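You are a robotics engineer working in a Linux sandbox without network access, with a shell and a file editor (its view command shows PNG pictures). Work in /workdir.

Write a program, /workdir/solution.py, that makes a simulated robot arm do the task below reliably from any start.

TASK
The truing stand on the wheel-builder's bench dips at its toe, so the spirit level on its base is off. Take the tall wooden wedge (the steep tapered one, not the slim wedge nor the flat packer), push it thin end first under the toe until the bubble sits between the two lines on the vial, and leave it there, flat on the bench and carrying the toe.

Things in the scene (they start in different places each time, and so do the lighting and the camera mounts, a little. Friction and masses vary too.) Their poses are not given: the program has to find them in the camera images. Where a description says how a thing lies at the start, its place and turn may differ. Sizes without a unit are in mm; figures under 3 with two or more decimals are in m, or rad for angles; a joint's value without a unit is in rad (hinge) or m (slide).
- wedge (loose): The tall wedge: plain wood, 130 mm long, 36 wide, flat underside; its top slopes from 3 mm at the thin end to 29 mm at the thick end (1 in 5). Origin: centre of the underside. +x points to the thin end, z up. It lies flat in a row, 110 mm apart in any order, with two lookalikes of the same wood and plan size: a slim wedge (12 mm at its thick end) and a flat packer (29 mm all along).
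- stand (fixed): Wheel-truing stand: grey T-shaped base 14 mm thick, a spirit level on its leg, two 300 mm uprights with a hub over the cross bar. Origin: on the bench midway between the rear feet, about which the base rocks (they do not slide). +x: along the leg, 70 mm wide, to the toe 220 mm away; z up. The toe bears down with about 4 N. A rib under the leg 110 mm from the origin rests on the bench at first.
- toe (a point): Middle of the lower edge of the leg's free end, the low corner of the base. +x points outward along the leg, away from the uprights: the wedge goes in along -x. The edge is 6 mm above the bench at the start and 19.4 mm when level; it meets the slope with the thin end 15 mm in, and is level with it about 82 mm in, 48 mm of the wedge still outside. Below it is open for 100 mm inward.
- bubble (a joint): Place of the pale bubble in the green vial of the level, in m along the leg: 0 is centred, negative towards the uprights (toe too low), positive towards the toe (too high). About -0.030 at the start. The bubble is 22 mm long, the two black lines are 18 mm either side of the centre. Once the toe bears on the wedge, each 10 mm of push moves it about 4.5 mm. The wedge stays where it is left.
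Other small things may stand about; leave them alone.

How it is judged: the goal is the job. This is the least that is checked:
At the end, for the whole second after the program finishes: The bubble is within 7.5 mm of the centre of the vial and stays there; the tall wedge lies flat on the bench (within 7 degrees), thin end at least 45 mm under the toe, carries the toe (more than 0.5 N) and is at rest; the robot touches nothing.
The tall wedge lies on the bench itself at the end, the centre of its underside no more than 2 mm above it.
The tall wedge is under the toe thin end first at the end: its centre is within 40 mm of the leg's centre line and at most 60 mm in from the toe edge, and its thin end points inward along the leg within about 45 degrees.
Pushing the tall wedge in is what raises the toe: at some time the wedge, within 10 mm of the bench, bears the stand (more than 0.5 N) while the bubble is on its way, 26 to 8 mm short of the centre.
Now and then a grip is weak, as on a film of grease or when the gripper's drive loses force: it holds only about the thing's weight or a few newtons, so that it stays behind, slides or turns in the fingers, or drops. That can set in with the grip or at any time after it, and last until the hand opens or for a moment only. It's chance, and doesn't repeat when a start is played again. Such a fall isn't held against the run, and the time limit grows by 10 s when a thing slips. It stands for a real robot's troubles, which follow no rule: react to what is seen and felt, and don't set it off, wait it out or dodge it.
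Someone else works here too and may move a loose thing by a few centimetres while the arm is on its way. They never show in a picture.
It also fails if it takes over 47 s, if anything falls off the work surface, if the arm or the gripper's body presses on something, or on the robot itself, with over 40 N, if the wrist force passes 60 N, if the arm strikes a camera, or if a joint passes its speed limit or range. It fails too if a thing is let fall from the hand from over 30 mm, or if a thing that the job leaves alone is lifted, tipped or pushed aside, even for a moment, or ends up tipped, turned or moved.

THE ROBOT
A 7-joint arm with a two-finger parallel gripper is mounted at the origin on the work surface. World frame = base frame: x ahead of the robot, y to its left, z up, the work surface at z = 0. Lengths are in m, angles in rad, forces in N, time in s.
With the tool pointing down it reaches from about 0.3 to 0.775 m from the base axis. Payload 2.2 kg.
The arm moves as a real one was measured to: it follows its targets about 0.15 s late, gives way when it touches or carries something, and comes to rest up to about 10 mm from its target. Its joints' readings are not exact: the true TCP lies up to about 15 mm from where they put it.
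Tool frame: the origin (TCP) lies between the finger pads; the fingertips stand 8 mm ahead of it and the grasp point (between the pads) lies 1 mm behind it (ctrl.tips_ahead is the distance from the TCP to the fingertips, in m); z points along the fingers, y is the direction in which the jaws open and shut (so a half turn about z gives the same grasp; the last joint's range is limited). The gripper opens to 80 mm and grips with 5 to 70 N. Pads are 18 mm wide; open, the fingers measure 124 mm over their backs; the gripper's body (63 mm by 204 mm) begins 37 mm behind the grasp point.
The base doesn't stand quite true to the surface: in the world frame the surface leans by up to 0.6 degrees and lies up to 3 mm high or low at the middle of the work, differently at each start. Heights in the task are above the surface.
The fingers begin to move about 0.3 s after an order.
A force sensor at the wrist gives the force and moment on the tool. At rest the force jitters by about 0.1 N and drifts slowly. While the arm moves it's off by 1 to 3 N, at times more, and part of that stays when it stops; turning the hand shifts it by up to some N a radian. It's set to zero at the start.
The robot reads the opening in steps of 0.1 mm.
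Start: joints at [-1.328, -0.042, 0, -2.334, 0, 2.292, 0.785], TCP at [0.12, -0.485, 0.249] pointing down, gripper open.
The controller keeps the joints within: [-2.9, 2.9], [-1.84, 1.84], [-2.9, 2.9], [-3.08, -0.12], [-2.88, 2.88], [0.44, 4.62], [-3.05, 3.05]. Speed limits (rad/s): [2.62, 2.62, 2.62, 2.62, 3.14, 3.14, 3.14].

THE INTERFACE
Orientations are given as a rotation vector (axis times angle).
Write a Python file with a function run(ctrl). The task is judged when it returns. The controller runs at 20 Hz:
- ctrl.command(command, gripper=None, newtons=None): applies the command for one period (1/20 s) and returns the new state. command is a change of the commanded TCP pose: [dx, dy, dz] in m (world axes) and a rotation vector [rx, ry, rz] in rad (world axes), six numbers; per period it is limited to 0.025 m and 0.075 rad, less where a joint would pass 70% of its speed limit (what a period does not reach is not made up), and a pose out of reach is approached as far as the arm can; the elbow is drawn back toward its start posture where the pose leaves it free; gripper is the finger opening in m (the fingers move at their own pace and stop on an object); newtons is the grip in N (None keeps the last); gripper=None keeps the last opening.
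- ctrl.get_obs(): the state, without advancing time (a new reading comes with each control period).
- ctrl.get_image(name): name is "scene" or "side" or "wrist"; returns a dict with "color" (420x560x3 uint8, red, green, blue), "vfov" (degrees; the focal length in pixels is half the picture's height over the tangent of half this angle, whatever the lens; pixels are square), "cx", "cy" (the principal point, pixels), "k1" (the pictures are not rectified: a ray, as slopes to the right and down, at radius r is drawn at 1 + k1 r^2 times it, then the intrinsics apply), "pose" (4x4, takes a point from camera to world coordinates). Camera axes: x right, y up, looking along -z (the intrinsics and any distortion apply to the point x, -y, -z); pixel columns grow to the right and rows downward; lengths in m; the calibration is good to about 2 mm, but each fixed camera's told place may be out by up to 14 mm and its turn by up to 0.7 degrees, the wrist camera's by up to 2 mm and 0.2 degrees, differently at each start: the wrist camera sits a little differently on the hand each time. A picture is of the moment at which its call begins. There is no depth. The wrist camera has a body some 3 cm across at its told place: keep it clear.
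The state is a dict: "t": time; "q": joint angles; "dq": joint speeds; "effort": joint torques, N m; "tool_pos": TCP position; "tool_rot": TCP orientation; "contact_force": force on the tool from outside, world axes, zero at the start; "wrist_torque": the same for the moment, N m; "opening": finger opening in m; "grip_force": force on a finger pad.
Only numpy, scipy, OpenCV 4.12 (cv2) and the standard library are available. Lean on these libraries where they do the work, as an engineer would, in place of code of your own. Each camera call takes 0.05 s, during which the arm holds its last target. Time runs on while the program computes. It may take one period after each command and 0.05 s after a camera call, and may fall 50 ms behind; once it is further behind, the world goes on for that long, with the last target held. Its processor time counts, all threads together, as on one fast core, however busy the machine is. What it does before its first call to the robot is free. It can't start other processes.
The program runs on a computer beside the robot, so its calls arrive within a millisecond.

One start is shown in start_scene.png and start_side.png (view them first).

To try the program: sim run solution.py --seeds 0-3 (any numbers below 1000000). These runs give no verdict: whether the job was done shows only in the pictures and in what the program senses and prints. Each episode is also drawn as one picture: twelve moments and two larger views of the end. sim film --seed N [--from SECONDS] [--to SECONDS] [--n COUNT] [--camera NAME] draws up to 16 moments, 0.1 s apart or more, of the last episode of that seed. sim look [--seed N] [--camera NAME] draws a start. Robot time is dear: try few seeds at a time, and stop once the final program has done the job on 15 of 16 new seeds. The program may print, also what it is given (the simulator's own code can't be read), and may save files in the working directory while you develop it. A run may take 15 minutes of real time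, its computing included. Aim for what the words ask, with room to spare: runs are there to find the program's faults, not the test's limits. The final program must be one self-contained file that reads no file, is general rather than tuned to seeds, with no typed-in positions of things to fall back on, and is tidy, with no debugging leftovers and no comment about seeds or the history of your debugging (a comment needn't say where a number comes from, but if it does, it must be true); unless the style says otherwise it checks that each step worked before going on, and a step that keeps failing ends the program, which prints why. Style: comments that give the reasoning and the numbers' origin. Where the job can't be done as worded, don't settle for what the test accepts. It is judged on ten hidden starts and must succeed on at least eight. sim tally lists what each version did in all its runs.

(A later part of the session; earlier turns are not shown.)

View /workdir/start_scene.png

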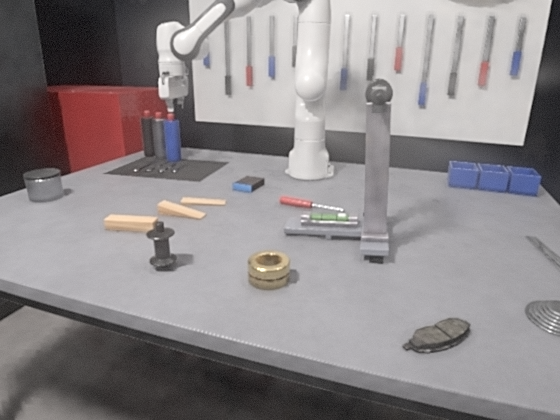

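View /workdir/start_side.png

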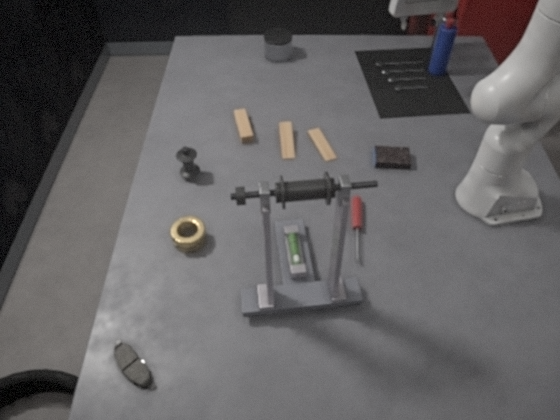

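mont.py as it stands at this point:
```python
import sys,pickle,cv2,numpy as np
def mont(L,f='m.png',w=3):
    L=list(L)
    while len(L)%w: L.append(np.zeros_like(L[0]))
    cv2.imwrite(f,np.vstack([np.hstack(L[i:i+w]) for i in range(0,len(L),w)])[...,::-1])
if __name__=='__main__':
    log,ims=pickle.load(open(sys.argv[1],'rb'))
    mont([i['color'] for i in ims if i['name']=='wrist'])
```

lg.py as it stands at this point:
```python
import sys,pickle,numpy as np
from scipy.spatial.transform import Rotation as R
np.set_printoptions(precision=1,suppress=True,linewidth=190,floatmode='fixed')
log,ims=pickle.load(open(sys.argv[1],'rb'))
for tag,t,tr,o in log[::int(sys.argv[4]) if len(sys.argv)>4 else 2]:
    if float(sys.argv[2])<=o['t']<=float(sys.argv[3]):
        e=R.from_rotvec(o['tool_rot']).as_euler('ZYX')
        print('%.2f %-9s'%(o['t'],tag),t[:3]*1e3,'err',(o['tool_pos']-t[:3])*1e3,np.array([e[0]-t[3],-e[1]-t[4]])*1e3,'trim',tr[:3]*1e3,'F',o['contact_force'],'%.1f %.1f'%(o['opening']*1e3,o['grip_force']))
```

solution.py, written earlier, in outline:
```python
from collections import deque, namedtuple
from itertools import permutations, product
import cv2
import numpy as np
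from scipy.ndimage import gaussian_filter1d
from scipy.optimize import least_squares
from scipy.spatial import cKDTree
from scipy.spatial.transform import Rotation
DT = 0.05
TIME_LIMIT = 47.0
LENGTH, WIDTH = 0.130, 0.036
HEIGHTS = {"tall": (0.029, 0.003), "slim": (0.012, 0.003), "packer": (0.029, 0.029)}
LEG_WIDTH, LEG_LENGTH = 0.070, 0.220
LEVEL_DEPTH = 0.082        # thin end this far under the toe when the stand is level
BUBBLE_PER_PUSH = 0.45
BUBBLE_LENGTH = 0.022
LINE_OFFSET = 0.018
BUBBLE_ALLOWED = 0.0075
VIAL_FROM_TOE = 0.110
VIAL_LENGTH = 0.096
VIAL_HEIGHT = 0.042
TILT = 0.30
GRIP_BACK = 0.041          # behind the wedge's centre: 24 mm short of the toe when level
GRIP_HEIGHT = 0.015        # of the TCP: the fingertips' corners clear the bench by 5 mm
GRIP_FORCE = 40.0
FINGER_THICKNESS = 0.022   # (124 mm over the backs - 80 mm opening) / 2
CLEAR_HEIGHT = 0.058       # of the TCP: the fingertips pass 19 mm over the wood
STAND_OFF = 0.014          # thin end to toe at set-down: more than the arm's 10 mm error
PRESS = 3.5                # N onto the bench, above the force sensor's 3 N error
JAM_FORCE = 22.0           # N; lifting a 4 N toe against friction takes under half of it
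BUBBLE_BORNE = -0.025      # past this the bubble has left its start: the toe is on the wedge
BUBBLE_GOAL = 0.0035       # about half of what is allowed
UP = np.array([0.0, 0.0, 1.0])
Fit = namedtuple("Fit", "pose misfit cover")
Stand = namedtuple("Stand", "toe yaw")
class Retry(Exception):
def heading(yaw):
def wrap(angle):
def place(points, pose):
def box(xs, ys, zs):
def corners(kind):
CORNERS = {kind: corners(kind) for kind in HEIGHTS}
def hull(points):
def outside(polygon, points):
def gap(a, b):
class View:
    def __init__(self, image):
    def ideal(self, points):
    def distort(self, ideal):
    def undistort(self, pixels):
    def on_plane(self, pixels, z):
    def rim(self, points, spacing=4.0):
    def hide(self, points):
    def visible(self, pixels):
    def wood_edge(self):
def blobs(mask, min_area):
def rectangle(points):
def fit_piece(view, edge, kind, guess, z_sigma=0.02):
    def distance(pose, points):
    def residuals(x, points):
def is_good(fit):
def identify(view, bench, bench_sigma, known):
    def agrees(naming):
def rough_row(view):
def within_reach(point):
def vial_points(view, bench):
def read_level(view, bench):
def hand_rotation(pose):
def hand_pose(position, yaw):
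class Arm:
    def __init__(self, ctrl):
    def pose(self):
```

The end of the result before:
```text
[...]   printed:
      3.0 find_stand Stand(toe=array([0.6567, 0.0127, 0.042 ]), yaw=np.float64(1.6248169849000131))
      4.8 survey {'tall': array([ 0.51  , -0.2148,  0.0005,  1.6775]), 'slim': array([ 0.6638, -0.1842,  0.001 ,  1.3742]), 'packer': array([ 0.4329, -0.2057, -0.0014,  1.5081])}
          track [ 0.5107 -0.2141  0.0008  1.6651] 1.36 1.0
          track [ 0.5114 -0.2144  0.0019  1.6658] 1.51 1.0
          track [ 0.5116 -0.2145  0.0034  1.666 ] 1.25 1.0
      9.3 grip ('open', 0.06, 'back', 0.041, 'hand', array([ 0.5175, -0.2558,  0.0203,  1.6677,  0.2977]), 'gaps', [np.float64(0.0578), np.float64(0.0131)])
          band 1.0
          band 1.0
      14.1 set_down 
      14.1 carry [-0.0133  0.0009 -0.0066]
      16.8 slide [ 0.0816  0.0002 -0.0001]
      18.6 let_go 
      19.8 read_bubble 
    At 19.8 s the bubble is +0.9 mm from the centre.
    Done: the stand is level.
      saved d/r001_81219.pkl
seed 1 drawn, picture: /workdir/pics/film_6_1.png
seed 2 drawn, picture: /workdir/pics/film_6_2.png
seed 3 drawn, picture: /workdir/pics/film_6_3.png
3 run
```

```bash
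cd /workdir; cat > ov.py <<'E'
import pickle,glob,sys,types
from solution import *
import solution
from mont import mont
np.set_printoptions(precision=4,suppress=True,linewidth=170)
def load(n): return pickle.load(open(glob.glob('d/r%03d*'%int(n))[0],'rb'))
def mk(im):
    class C:
        def get_obs(s): return im['obs']
        def get_image(s,n): return im
    j=Job(C()); j.bench=im['bench']; j.stand=im['stand'] and Stand(*im['stand']); j.pieces=dict(im['pieces']); return j
def draw(im,P=None,k=2):
    j=mk(im); v=j.look(); o=im['color'].copy(); o[v.hidden>0]=(o[v.hidden>0]*[.8,.8,1]).astype(np.uint8)
    o=cv2.resize(o,None,fx=k,fy=k,interpolation=cv2.INTER_CUBIC)
    e=v.wood_edge()
    for u in (v.distort(e) if len(e) else []): o[int(u[1]*k+k/2),int(u[0]*k+k/2)]=(0,255,0)
    for kind,p in (P or j.pieces).items():
        if P is None: p=fit_piece(v,e,kind,p,.004).pose
        for u in v.distort(v.rim(place(CORNERS[kind],p))): cv2.circle(o,tuple((u*k+k/2-.5).round().astype(int).tolist()),1,(255,0,0) if kind=='tall' else (0,0,255),-1)
    cv2.putText(o,'%.1f %s'%(im['obs']['t'],im['tag']),(5,20),0,.7,(255,255,0),2)
    return o
if __name__=='__main__':
    L=[]
    for a in sys.argv[1:]:
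        n,t=a.split(':'); log,ims=load(n); L.append(draw(min(ims[1:],key=lambda i:abs(i['obs']['t']-float(t)))))
    mont(L,w=2)
E
python3 ov.py 2:6 2:7.2 2:9.2 3:22.4
```

View /workdir/m.png

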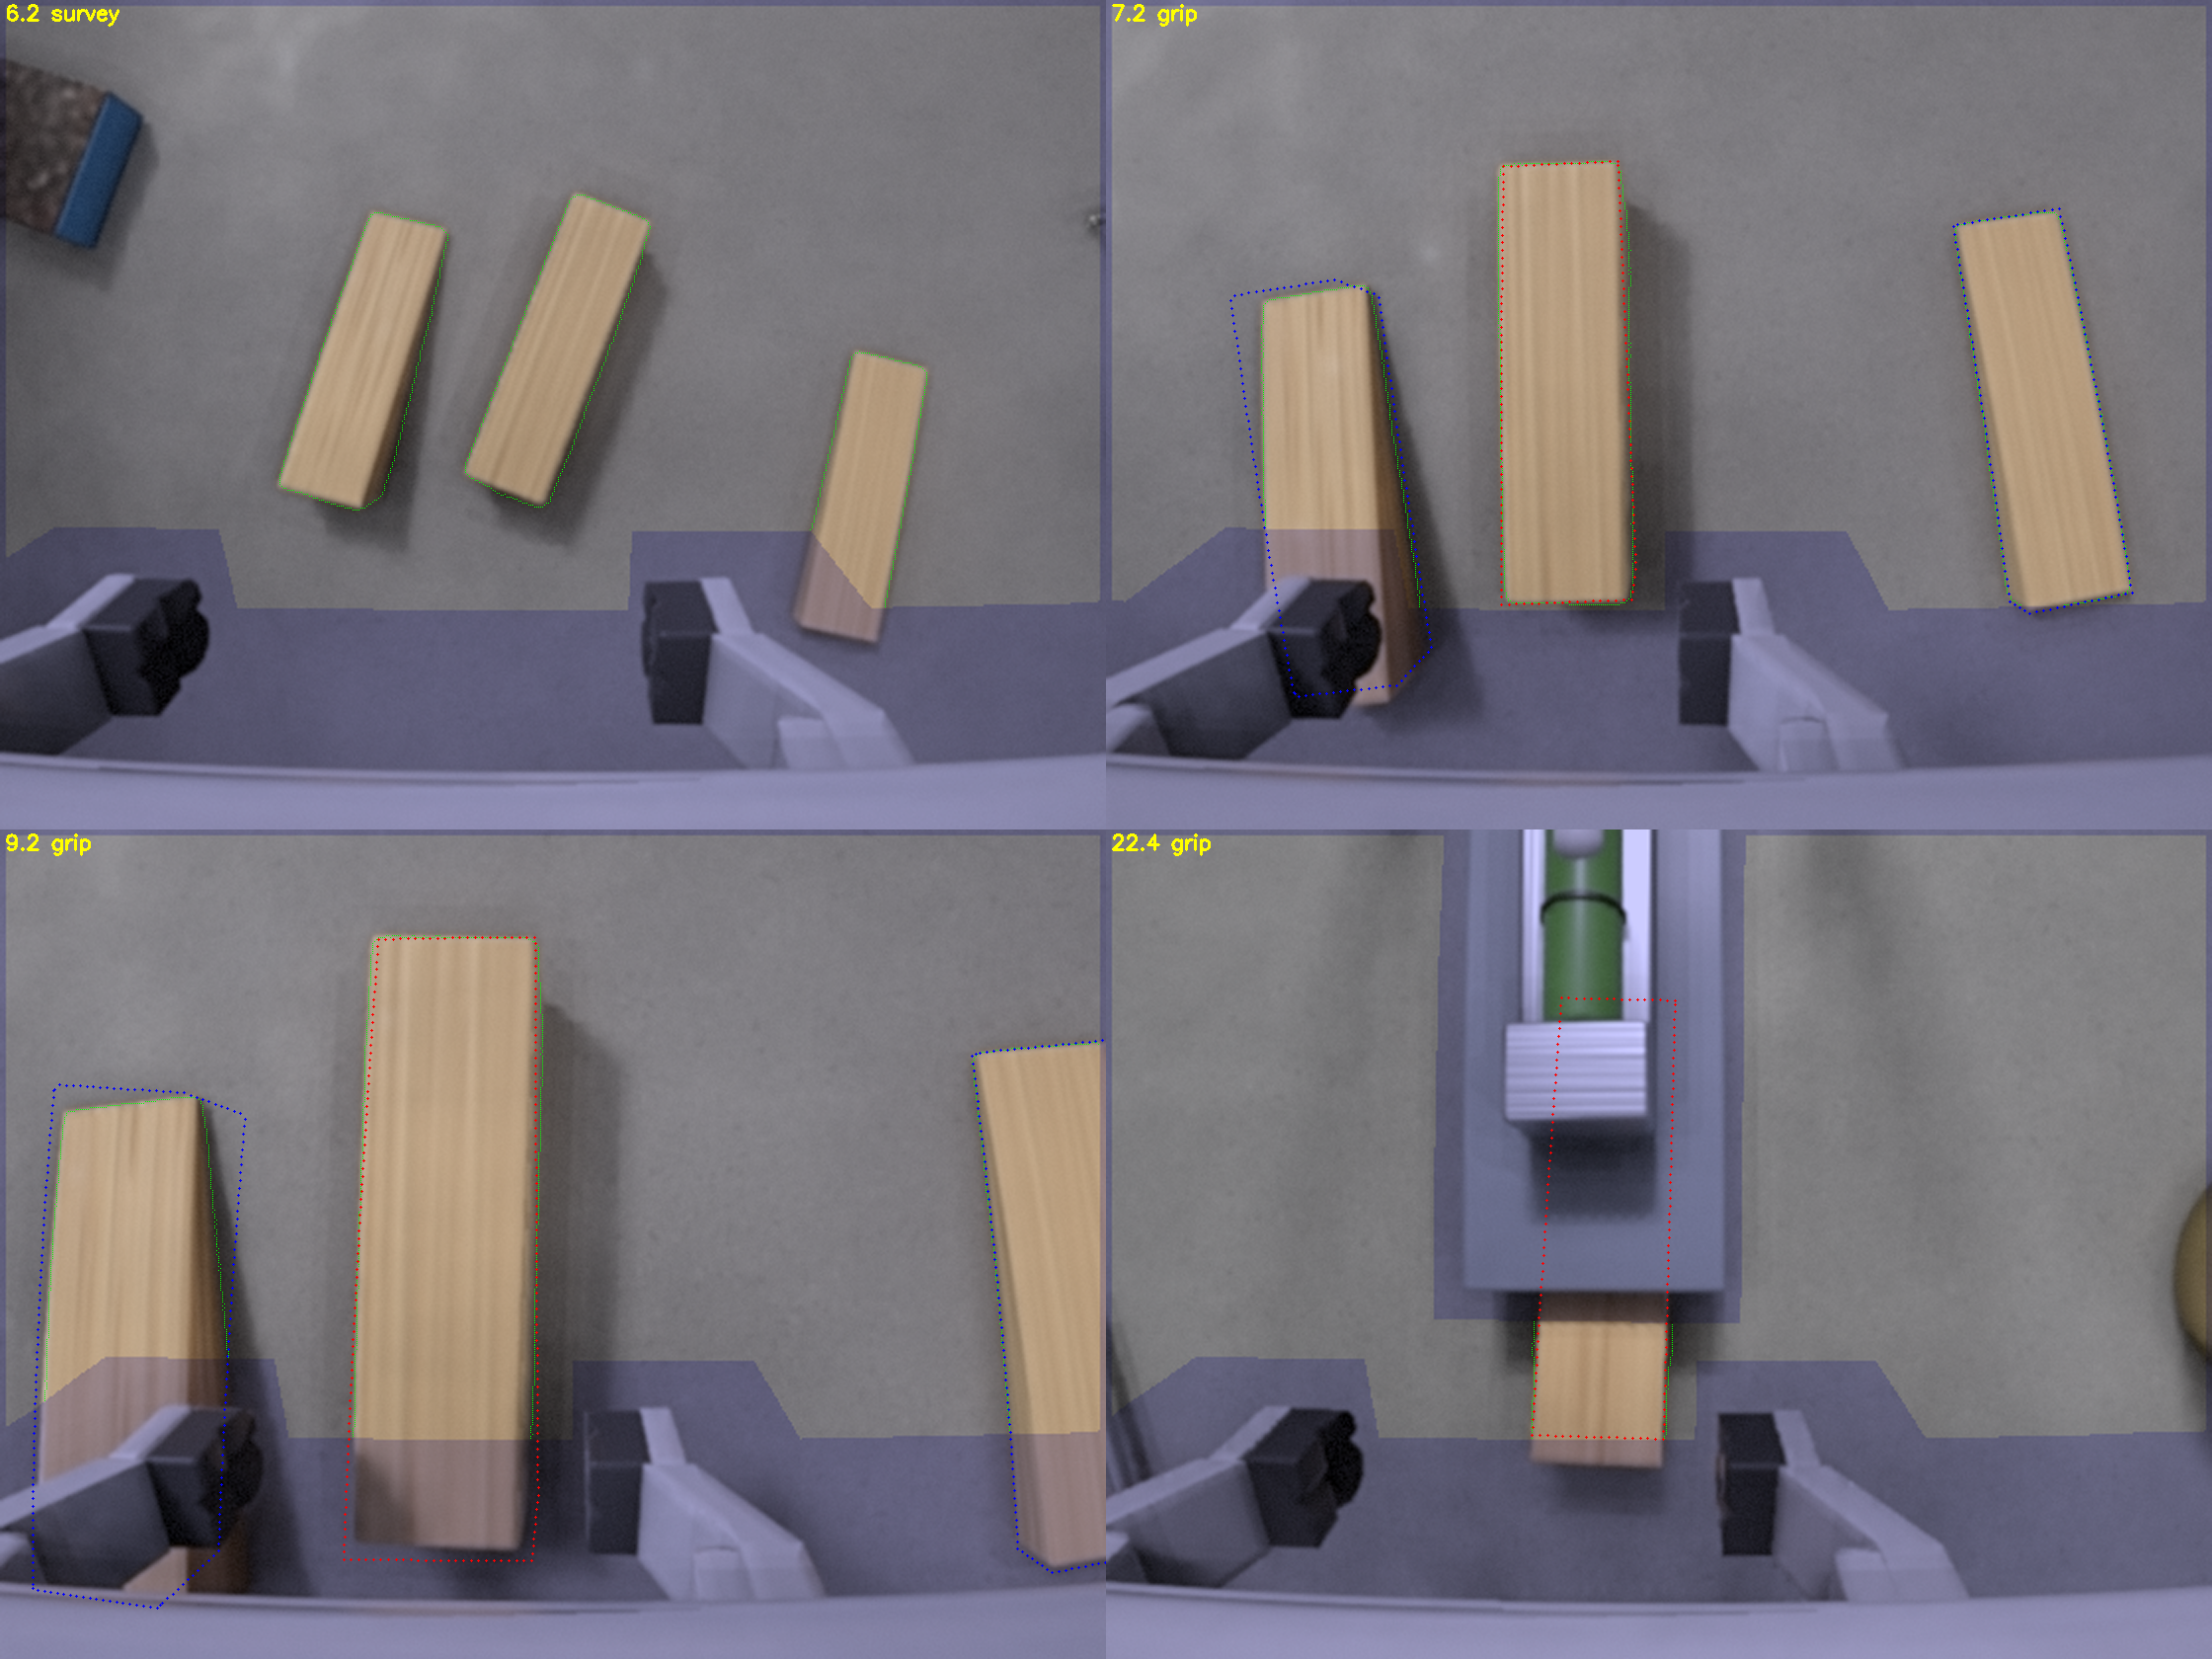

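```bash
cd /workdir; cat > t6.py <<'E'
from ov import *
log,ims=load(2); im=[i for i in ims if i['name']=='wrist'][1]; v=View(im)
np.set_printoptions(precision=0,linewidth=220)
for row,a,b in((180,250,315),(210,150,220)):
    c=v.rgb[row,a:b]; print(row); print((c.sum(1)/3).astype(int)); print((c[:,0]-c[:,2]).astype(int)); print((v.warm[row,a:b]*1000).astype(int))
log,ims=load(3); L=[cv2.resize(im['color'][80:290,120:400],None,fx=2,fy=2,interpolation=cv2.INTER_CUBIC)]
np.set_printoptions(precision=4)
for i in ims:
    if i['tag'] in('find_stand','read_bubble') and i['name']=='wrist':
        L.append(i['color']); print(i['tag'],i['bench'],i['pose'][:3,3],read_level(View(i),i['bench']),rectangle(vial_points(View(i),i['bench'])))
    if i['tag']=='slide': L.append(i['color'])
mont(L,w=2)
E
python3 t6.py; python3 lg.py d/r003* 6.8 10.6 2;python3 lg.py d/r003* 15 20.5 3
```

View /workdir/m.png

```text
180
[108 105 106 105 100 101  99 115 142 150 150 149 150 155 151 148 149 153 157 156 153 146 144 146 145 149 151 153 153 151 151 148 149 147 148 149 152 153 152 151 149 149 150 148 147 148 149 149 152 152 152 146 133 112
  88  72  69  71  70  75  77  76  78  81  79]
[ 3  3  4  5  8 11 18 26 34 41 47 51 53 53 54 53 53 52 52 52 52 52 52 52 53 53 53 53 53 53 53 53 53 53 53 53 53 53 52 52 52 52 53 53 53 53 54 53 53 52 50 46 41 34 27 20 15 11 10  8  7  7  7  7  6]
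[ 13  13  16  19  29  38  59  74  79  90 102 111 115 112 116 117 116 111 108 109 111 115 117 115 118 116 114 113 113 114 114 116 116 117 117 116 114 113 111 112 113 113 115 117 117 117 117 116 114 111 107 103 100  97
  96  86  68  50  46  36  32  32  31  30  27]
210
[ 96 110 135 154 162 162 160 155 156 157 158 158 155 156 157 156 158 154 152 159 161 161 158 158 152 153 157 157 154 157 162 161 162 161 156 155 157 160 160 161 161 159 158 155 146 139 118  92  71  70  69  63  58  51
  46  46  50  53  59  56  64  65  68  73  79  85  94 106 109 114]
[12 21 30 39 45 49 51 53 53 54 53 54 54 54 54 54 54 54 54 54 53 54 54 53 54 54 55 55 55 54 55 54 54 54 54 54 54 54 54 53 53 54 53 52 52 50 47 43 40 36 32 26 21 15 11  7  6  5  5  4  4  4  4  3  2  1  1  1  0  0]
[ 42  63  74  84  92 100 105 112 111 112 110 111 113 113 112 113 111 114 115 111 108 110 111 110 116 115 115 115 117 112 111 110 109 110 113 113 112 110 110 108 108 111 110 109 115 116 127 145 168 154 139 123 108  87
  70  46  38  31  29  25  23  22  22  17  12   8   8   8   5   5]
find_stand 0.0 [0.5729 0.2406 0.249 ] (array([0.5726, 0.2826, 0.042 ]), np.float64(1.337493028975704), np.float64(0.03011320754716981)) (array([0.5728, 0.2837, 0.042 ]), 0.10295947641134262, 0.021859945729374886, np.float64(1.337493028975704))
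read_bubble 0.005956808459445608 [0.5634 0.2713 0.2275] (array([0.5735, 0.2813, 0.048 ]), np.float64(1.3530991529635683), np.float64(0.005294117647058823)) (array([0.5744, 0.2854, 0.048 ]), 0.10420313477516174, 0.021136563271284103, np.float64(1.3530991529635683))
6.84 grip      [ 547.9 -276.1   97.3] err [  7.9 -10.0   5.8] [17.4 -1.9] trim [-5.8  4.4  6.5] F [ 0.9 -0.1  1.2] 60.0 0.0
6.94 grip      [ 547.9 -276.1   93.1] err [ 3.9 -3.7 12.2] [20.5  5.8] trim [-7.1  4.6  4.2] F [0.7 0.0 2.3] 60.0 0.0
7.04 grip      [ 547.9 -276.1   88.9] err [-2.2  3.8 10.5] [20.3 16.2] trim [-4.5  1.1  3.8] F [-0.2  1.8 -0.6] 60.0 0.0
7.19 grip      [ 547.9 -276.1   84.7] err [-5.7  4.0  9.3] [12.2 13.3] trim [ 0.7 -3.9  3.8] F [0.1 0.0 0.0] 60.0 0.0
7.29 grip      [ 548.2 -276.6   80.5] err [-5.1  1.5 12.1] [3.0 5.5] trim [ 3.6 -4.1  3.7] F [-0.8 -0.5  0.9] 60.0 0.0
7.39 grip      [ 548.2 -276.6   76.3] err [-3.3 -0.2 14.0] [2.8 0.2] trim [ 4.3 -2.5  3.7] F [-0.9 -0.1  0.3] 60.0 0.0
7.49 grip      [ 548.2 -276.6   72.1] err [-1.7  0.9 13.9] [4.4 1.1] trim [ 4.1 -2.1  3.7] F [0.1 0.1 0.3] 60.0 0.0
7.64 grip      [ 548.4 -276.8   67.9] err [-0.9  2.9 10.8] [6.8 3.8] trim [ 3.4 -3.7  3.7] F [0.0 0.2 0.1] 60.0 0.0
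7.74 grip      [ 548.4 -276.8   63.7] err [-0.9  1.7 11.7] [5.4 2.8] trim [ 3.2 -4.8  3.7] F [-0.2  0.1 -0.4] 60.0 0.0
7.84 grip      [ 548.4 -276.8   59.5] err [-1.6 -0.6 12.7] [1.5 0.9] trim [ 3.6 -4.2  3.7] F [-1.2 -1.2 -0.4] 60.0 0.0
7.99 grip      [ 548.4 -276.8   55.3] err [-1.9 -0.9 10.9] [-1.0  1.4] trim [ 4.6 -2.7  3.7] F [-1.1  0.5  0.3] 60.0 0.0
8.09 grip      [ 548.6 -276.6   51.1] err [-1.1  0.4 11.8] [1.1 2.1] trim [ 5.0 -2.8  3.7] F [-0.6  0.4  1.1] 60.0 0.0
8.19 grip      [ 548.6 -276.6   47.7] err [-0.0  1.5 12.1] [3.8 1.3] trim [ 4.5 -4.0  3.7] F [0.2 0.1 0.5] 60.0 0.0
8.29 grip      [ 548.6 -276.6   45.1] err [ 0.0  1.2 11.1] [ 4.0 -0.5] trim [ 4.0 -4.8  3.7] F [-0.8  0.6  0.0] 60.0 0.0
8.44 grip      [ 548.7 -276.7   42.5] err [-1.0 -1.0  9.1] [ 2.3 -0.9] trim [ 4.4 -4.1  3.7] F [ 0.1 -0.7 -0.3] 60.0 0.0
8.54 grip      [ 548.7 -276.7   39.9] err [-1.0 -1.4 10.1] [0.8 0.4] trim [ 5.0 -2.8  3.7] F [ 0.1 -0.0  0.1] 60.0 0.0
8.64 grip      [ 548.7 -276.7   37.3] err [-0.3 -0.2 10.9] [1.5 1.7] trim [ 5.1 -2.4  3.7] F [ 0.3 -0.6  0.1] 60.0 0.0
8.79 grip      [ 548.7 -276.7   34.7] err [0.5 1.7 9.7] [2.5 0.4] trim [ 4.7 -3.3  3.7] F [-0.1  0.2  0.5] 60.0 0.0
8.89 grip      [ 548.5 -276.1   32.1] err [ 0.5  0.8 10.1] [ 3.1 -1.0] trim [ 4.2 -4.7  3.7] F [-0.3  0.4  0.2] 60.0 0.0
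8.99 grip      [ 548.5 -276.1   29.5] err [-0.2 -0.5 10.7] [ 0.8 -1.5] trim [ 4.3 -4.7  3.7] F [-0.9  0.1  0.4] 60.0 0.0
9.09 grip      [ 548.5 -276.1   26.9] err [-0.8 -1.4 11.1] [-1.3 -0.6] trim [ 4.8 -3.4  3.7] F [-0.6 -0.5  0.0] 60.0 0.0
9.24 grip      [ 548.5 -276.0   24.3] err [-0.4 -0.4  9.9] [-1.3  1.4] trim [ 5.3 -2.8  3.7] F [-0.2  0.4 -0.4] 60.0 0.0
9.34 grip      [ 548.5 -276.0   21.7] err [ 0.4  0.7 10.5] [0.7 1.2] trim [ 5.0 -3.5  3.7] F [-0.0  0.5  0.6] 60.0 0.0
9.44 grip      [ 548.5 -276.0   19.1] err [ 0.6  0.9 11.1] [ 1.6 -0.5] trim [ 4.5 -4.2  3.7] F [0.3 0.3 0.3] 60.0 0.0
9.54 grip      [ 548.5 -276.0   16.5] err [-0.0  0.1 11.1] [ 0.8 -1.7] trim [ 4.3 -4.4  3.7] F [-0.0 -0.2 -0.4] 60.0 0.0
9.64 grip      [ 548.5 -276.0   13.9] err [-0.8 -0.8 11.0] [-1.1 -1.4] trim [ 4.8 -3.8  3.7] F [ 0.1 -0.7  0.2] 60.0 0.0
9.74 grip      [ 548.5 -276.0   11.3] err [-0.8 -0.8 11.0] [-1.9 -0.1] trim [ 5.4 -3.1  3.7] F [ 0.1 -0.2 -0.2] 60.0 0.0
9.89 grip      [ 548.5 -276.0   11.3] err [0.3 0.4 7.4] [-0.0  0.9] trim [ 5.4 -3.1  3.7] F [-0.2  0.2 -0.5] 60.0 0.0
9.99 grip      [ 548.5 -276.0   11.3] err [0.9 0.7 6.4] [1.3 0.7] trim [ 5.4 -3.1  3.7] F [-0.4  0.3  0.0] 60.0 0.0
10.09 grip      [ 548.5 -276.0   11.3] err [1.2 0.4 6.6] [1.8 0.3] trim [ 5.4 -3.1  3.7] F [-0.1 -0.1  0.2] 60.0 0.0
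10.19 grip      [ 548.5 -276.0   11.3] err [1.4 0.0 6.9] [1.9 0.1] trim [ 5.4 -3.1  3.7] F [-0.4 -0.1 -0.0] 53.9 0.0
10.29 grip      [ 548.5 -276.0   11.3] err [ 1.4 -0.1  7.0] [1.9 0.2] trim [ 5.4 -3.1  3.7] F [-0.3 -0.0 -0.3] 44.3 0.0
10.39 grip      [ 548.5 -276.0   11.3] err [ 1.4 -0.1  7.0] [2.0 0.3] trim [ 5.4 -3.1  3.7] F [-0.3  0.1 -0.4] 35.8 39.8
10.49 grip      [ 548.5 -276.0   11.3] err [ 1.4 -0.1  7.0] [2.0 0.3] trim [ 5.4 -3.1  3.7] F [-0.4 -0.1 -0.4] 35.8 39.7
15.14 set_down  [518.9  58.1  26.5] err [-0.1  0.1  0.5] [-10.2  -1.3] trim [ 7.1  2.4 -1.3] F [-0.1  0.4 -0.7] 35.8 39.7
15.29 set_down  [518.9  58.1  24.1] err [2.1 1.0 1.4] [-6.0  1.4] trim [ 3.9  1.1 -1.3] F [-0.9  0.1 -0.4] 35.8 39.7
15.44 set_down  [518.9  58.1  21.7] err [1.7 1.1 3.2] [-4.9  1.4] trim [ 2.6  0.5 -1.3] F [-0.0  0.3 -0.1] 35.8 39.7
15.59 set_down  [518.9  58.1  19.3] err [0.3 0.7 3.3] [-5.1  0.5] trim [ 2.7  0.1 -1.3] F [-0.5  0.3  0.2] 35.8 39.7
15.74 set_down  [518.9  58.1  16.9] err [0.3 0.2 4.3] [-3.6  0.2] trim [ 3.1  0.3 -1.3] F [-0.7  0.3  2.3] 35.8 39.8
15.94 slide     [519.0  58.5  16.1] err [ 0.2 -0.3  4.2] [-2.4  1.2] trim [ 2.9  0.4 -1.3] F [-0.8  0.1  3.4] 35.8 39.8
16.09 slide     [519.5  60.5  16.1] err [-0.2 -2.2  4.2] [-2.3  1.8] trim [ 2.9  0.4 -1.0] F [-0.7 -0.2  3.4] 35.8 39.8
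16.24 slide     [520.3  64.3  16.1] err [-1.0 -4.4  4.5] [0.1 3.1] trim [ 2.9  0.9 -0.8] F [-0.1 -0.8  2.6] 35.8 39.8
16.39 slide     [521.6  69.6  16.1] err [-2.4 -6.3  4.8] [7.9 5.2] trim [ 3.6  1.5 -0.8] F [-0.3 -0.8  1.9] 35.8 39.8
16.54 slide     [523.2  76.3  16.1] err [-3.1 -8.0  4.7] [12.1  6.5] trim [ 4.8  2.3 -1.2] F [-0.8 -1.4  1.7] 35.8 39.8
16.69 slide     [525.0  84.1  16.1] err [-2.4 -6.7  4.9] [7.3 7.6] trim [ 5.0  2.0 -1.6] F [-1.0 -0.1  1.0] 35.8 39.8
16.84 slide     [527.0  92.6  16.1] err [-2.3 -6.6  4.6] [4.1 6.4] trim [ 4.7 -0.7 -2.0] F [-1.7 -3.0  2.0] 35.8 39.8
16.99 slide     [529.1 101.6  16.1] err [ -3.5 -13.4   4.2] [4.3 0.3] trim [ 5.4  1.7 -1.9] F [-1.6 -4.6  2.4] 35.7 39.9
17.14 slide     [531.3 110.7  16.1] err [ -2.6 -13.1   4.9] [2.5 0.9] trim [ 5.8  6.6 -2.1] F [-1.6 -3.6  0.8] 35.7 39.9
17.29 slide     [533.4 119.6  16.1] err [-2.2 -5.9  4.2] [2.4 3.9] trim [ 5.6  4.1 -2.5] F [-1.0 -2.5  2.8] 35.7 39.9
17.44 slide     [535.3 128.0  16.1] err [-1.8 -6.1  4.3] [2.2 1.7] trim [ 5.2 -0.2 -2.5] F [-2.1 -2.8  2.8] 35.7 40.0
17.59 slide     [537.1 135.4  16.1] err [ -2.0 -11.3   4.4] [ 1.0 -1.6] trim [ 5.3  2.8 -2.4] F [-1.0 -3.8  2.5] 35.7 40.0
17.74 slide     [538.6 141.6  16.1] err [-1.3 -9.1  4.5] [-0.4  0.2] trim [ 5.4  6.9 -2.5] F [-1.4 -5.0  1.6] 35.7 40.0
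17.89 slide     [539.7 146.4  16.1] err [-0.4 -1.8  4.6] [0.8 2.7] trim [ 4.9  4.2 -2.6] F [-1.3 -2.9  3.0] 35.7 40.0
18.04 slide     [540.5 149.7  16.1] err [-0.1 -1.4  4.6] [1.2 0.3] trim [ 4.3  0.8 -2.2] F [-3.2 -2.2  5.6] 35.7 40.0
18.19 slide     [540.8 151.1  16.1] err [-0.4 -2.8  4.6] [ 1.8 -0.8] trim [ 4.5  2.5 -1.1] F [-2.3 -2.6  4.0] 35.7 40.0
18.34 slide     [540.8 151.2  16.1] err [-0.1 -2.4  4.7] [-0.2 -1.4] trim [ 4.9  4.8 -0.9] F [-1.3 -3.1  1.9] 35.7 40.0
18.49 slide     [540.8 151.2  16.1] err [ 0.8 -0.5  4.7] [-1.6 -0.8] trim [ 4.5  5.2 -1.1] F [-1.5 -2.6  2.2] 35.7 40.0
18.64 let_go    [541.7 150.7  20.8] err [0.4 0.5 0.0] [0.1 0.2] trim [0.0 0.0 0.0] F [-0.6  1.0  1.2] 35.7 40.0
18.79 let_go    [541.7 150.7  20.8] err [0.4 0.5 0.0] [0.1 0.1] trim [0.0 0.0 0.0] F [-0.6  0.7  1.3] 35.7 40.0
18.94 let_go    [541.7 150.7  20.8] err [ 0.5 -0.1 -0.0] [-1.0  0.1] trim [0.0 0.0 0.0] F [-0.3  0.4  0.0] 46.7 0.0
19.09 let_go    [541.7 150.7  20.8] err [ 0.6 -0.5 -0.0] [-1.8  0.1] trim [0.0 0.0 0.0] F [-0.4  0.1  0.0] 61.4 0.0
19.24 let_go    [541.7 150.7  20.8] err [ 0.6 -0.5 -0.0] [-1.8  0.1] trim [0.0 0.0 0.0] F [-0.5  0.1  0.2] 65.8 0.0
19.39 let_go    [541.7 150.7  21.1] err [ 0.6 -0.5 -0.3] [-1.7  0.1] trim [-0.3  0.3  0.0] F [-0.3  0.4  0.1] 66.0 0.0
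19.54 let_go    [541.7 150.7  25.8] err [ 0.6 -0.4 -5.0] [-0.3 -0.2] trim [-0.7  0.6  0.0] F [-0.3  0.4 -0.1] 66.0 0.0
19.69 let_go    [541.7 150.7  35.0] err [  0.8   0.4 -13.4] [1.6 1.5] trim [-1.0  0.4  1.9] F [-0.9 -0.1 -0.8] 66.0 0.0
19.84 let_go    [541.7 150.7  46.1] err [  3.9   1.1 -16.8] [4.9 5.8] trim [-2.8 -0.4  6.6] F [-0.8 -0.8 -0.6] 66.0 0.0
19.99 let_go    [541.7 150.7  56.2] err [  6.4   1.3 -10.8] [5.4 7.7] trim [-7.3 -1.3  7.1] F [-0.1 -1.0  0.2] 66.0 0.0
20.14 let_go    [541.7 150.7  62.7] err [ 2.1  0.4 -3.5] [3.9 3.0] trim [-9.1 -1.5  3.2] F [0.5 0.7 0.8] 66.0 0.0
20.29 let_go    [541.7 150.7  64.0] err [-3.3 -0.8 -1.0] [ 2.7 -2.6] trim [-6.9 -1.1  1.8] F [-0.8 -0.3  0.2] 66.0 0.0
20.44 read_bubble [539.8 170.5  79.4] err [ -2.0 -20.2 -16.5] [-1.8 -6.5] trim [-3.7 -0.4  2.6] F [-0.5 -0.7 -0.2] 66.0 0.0
```

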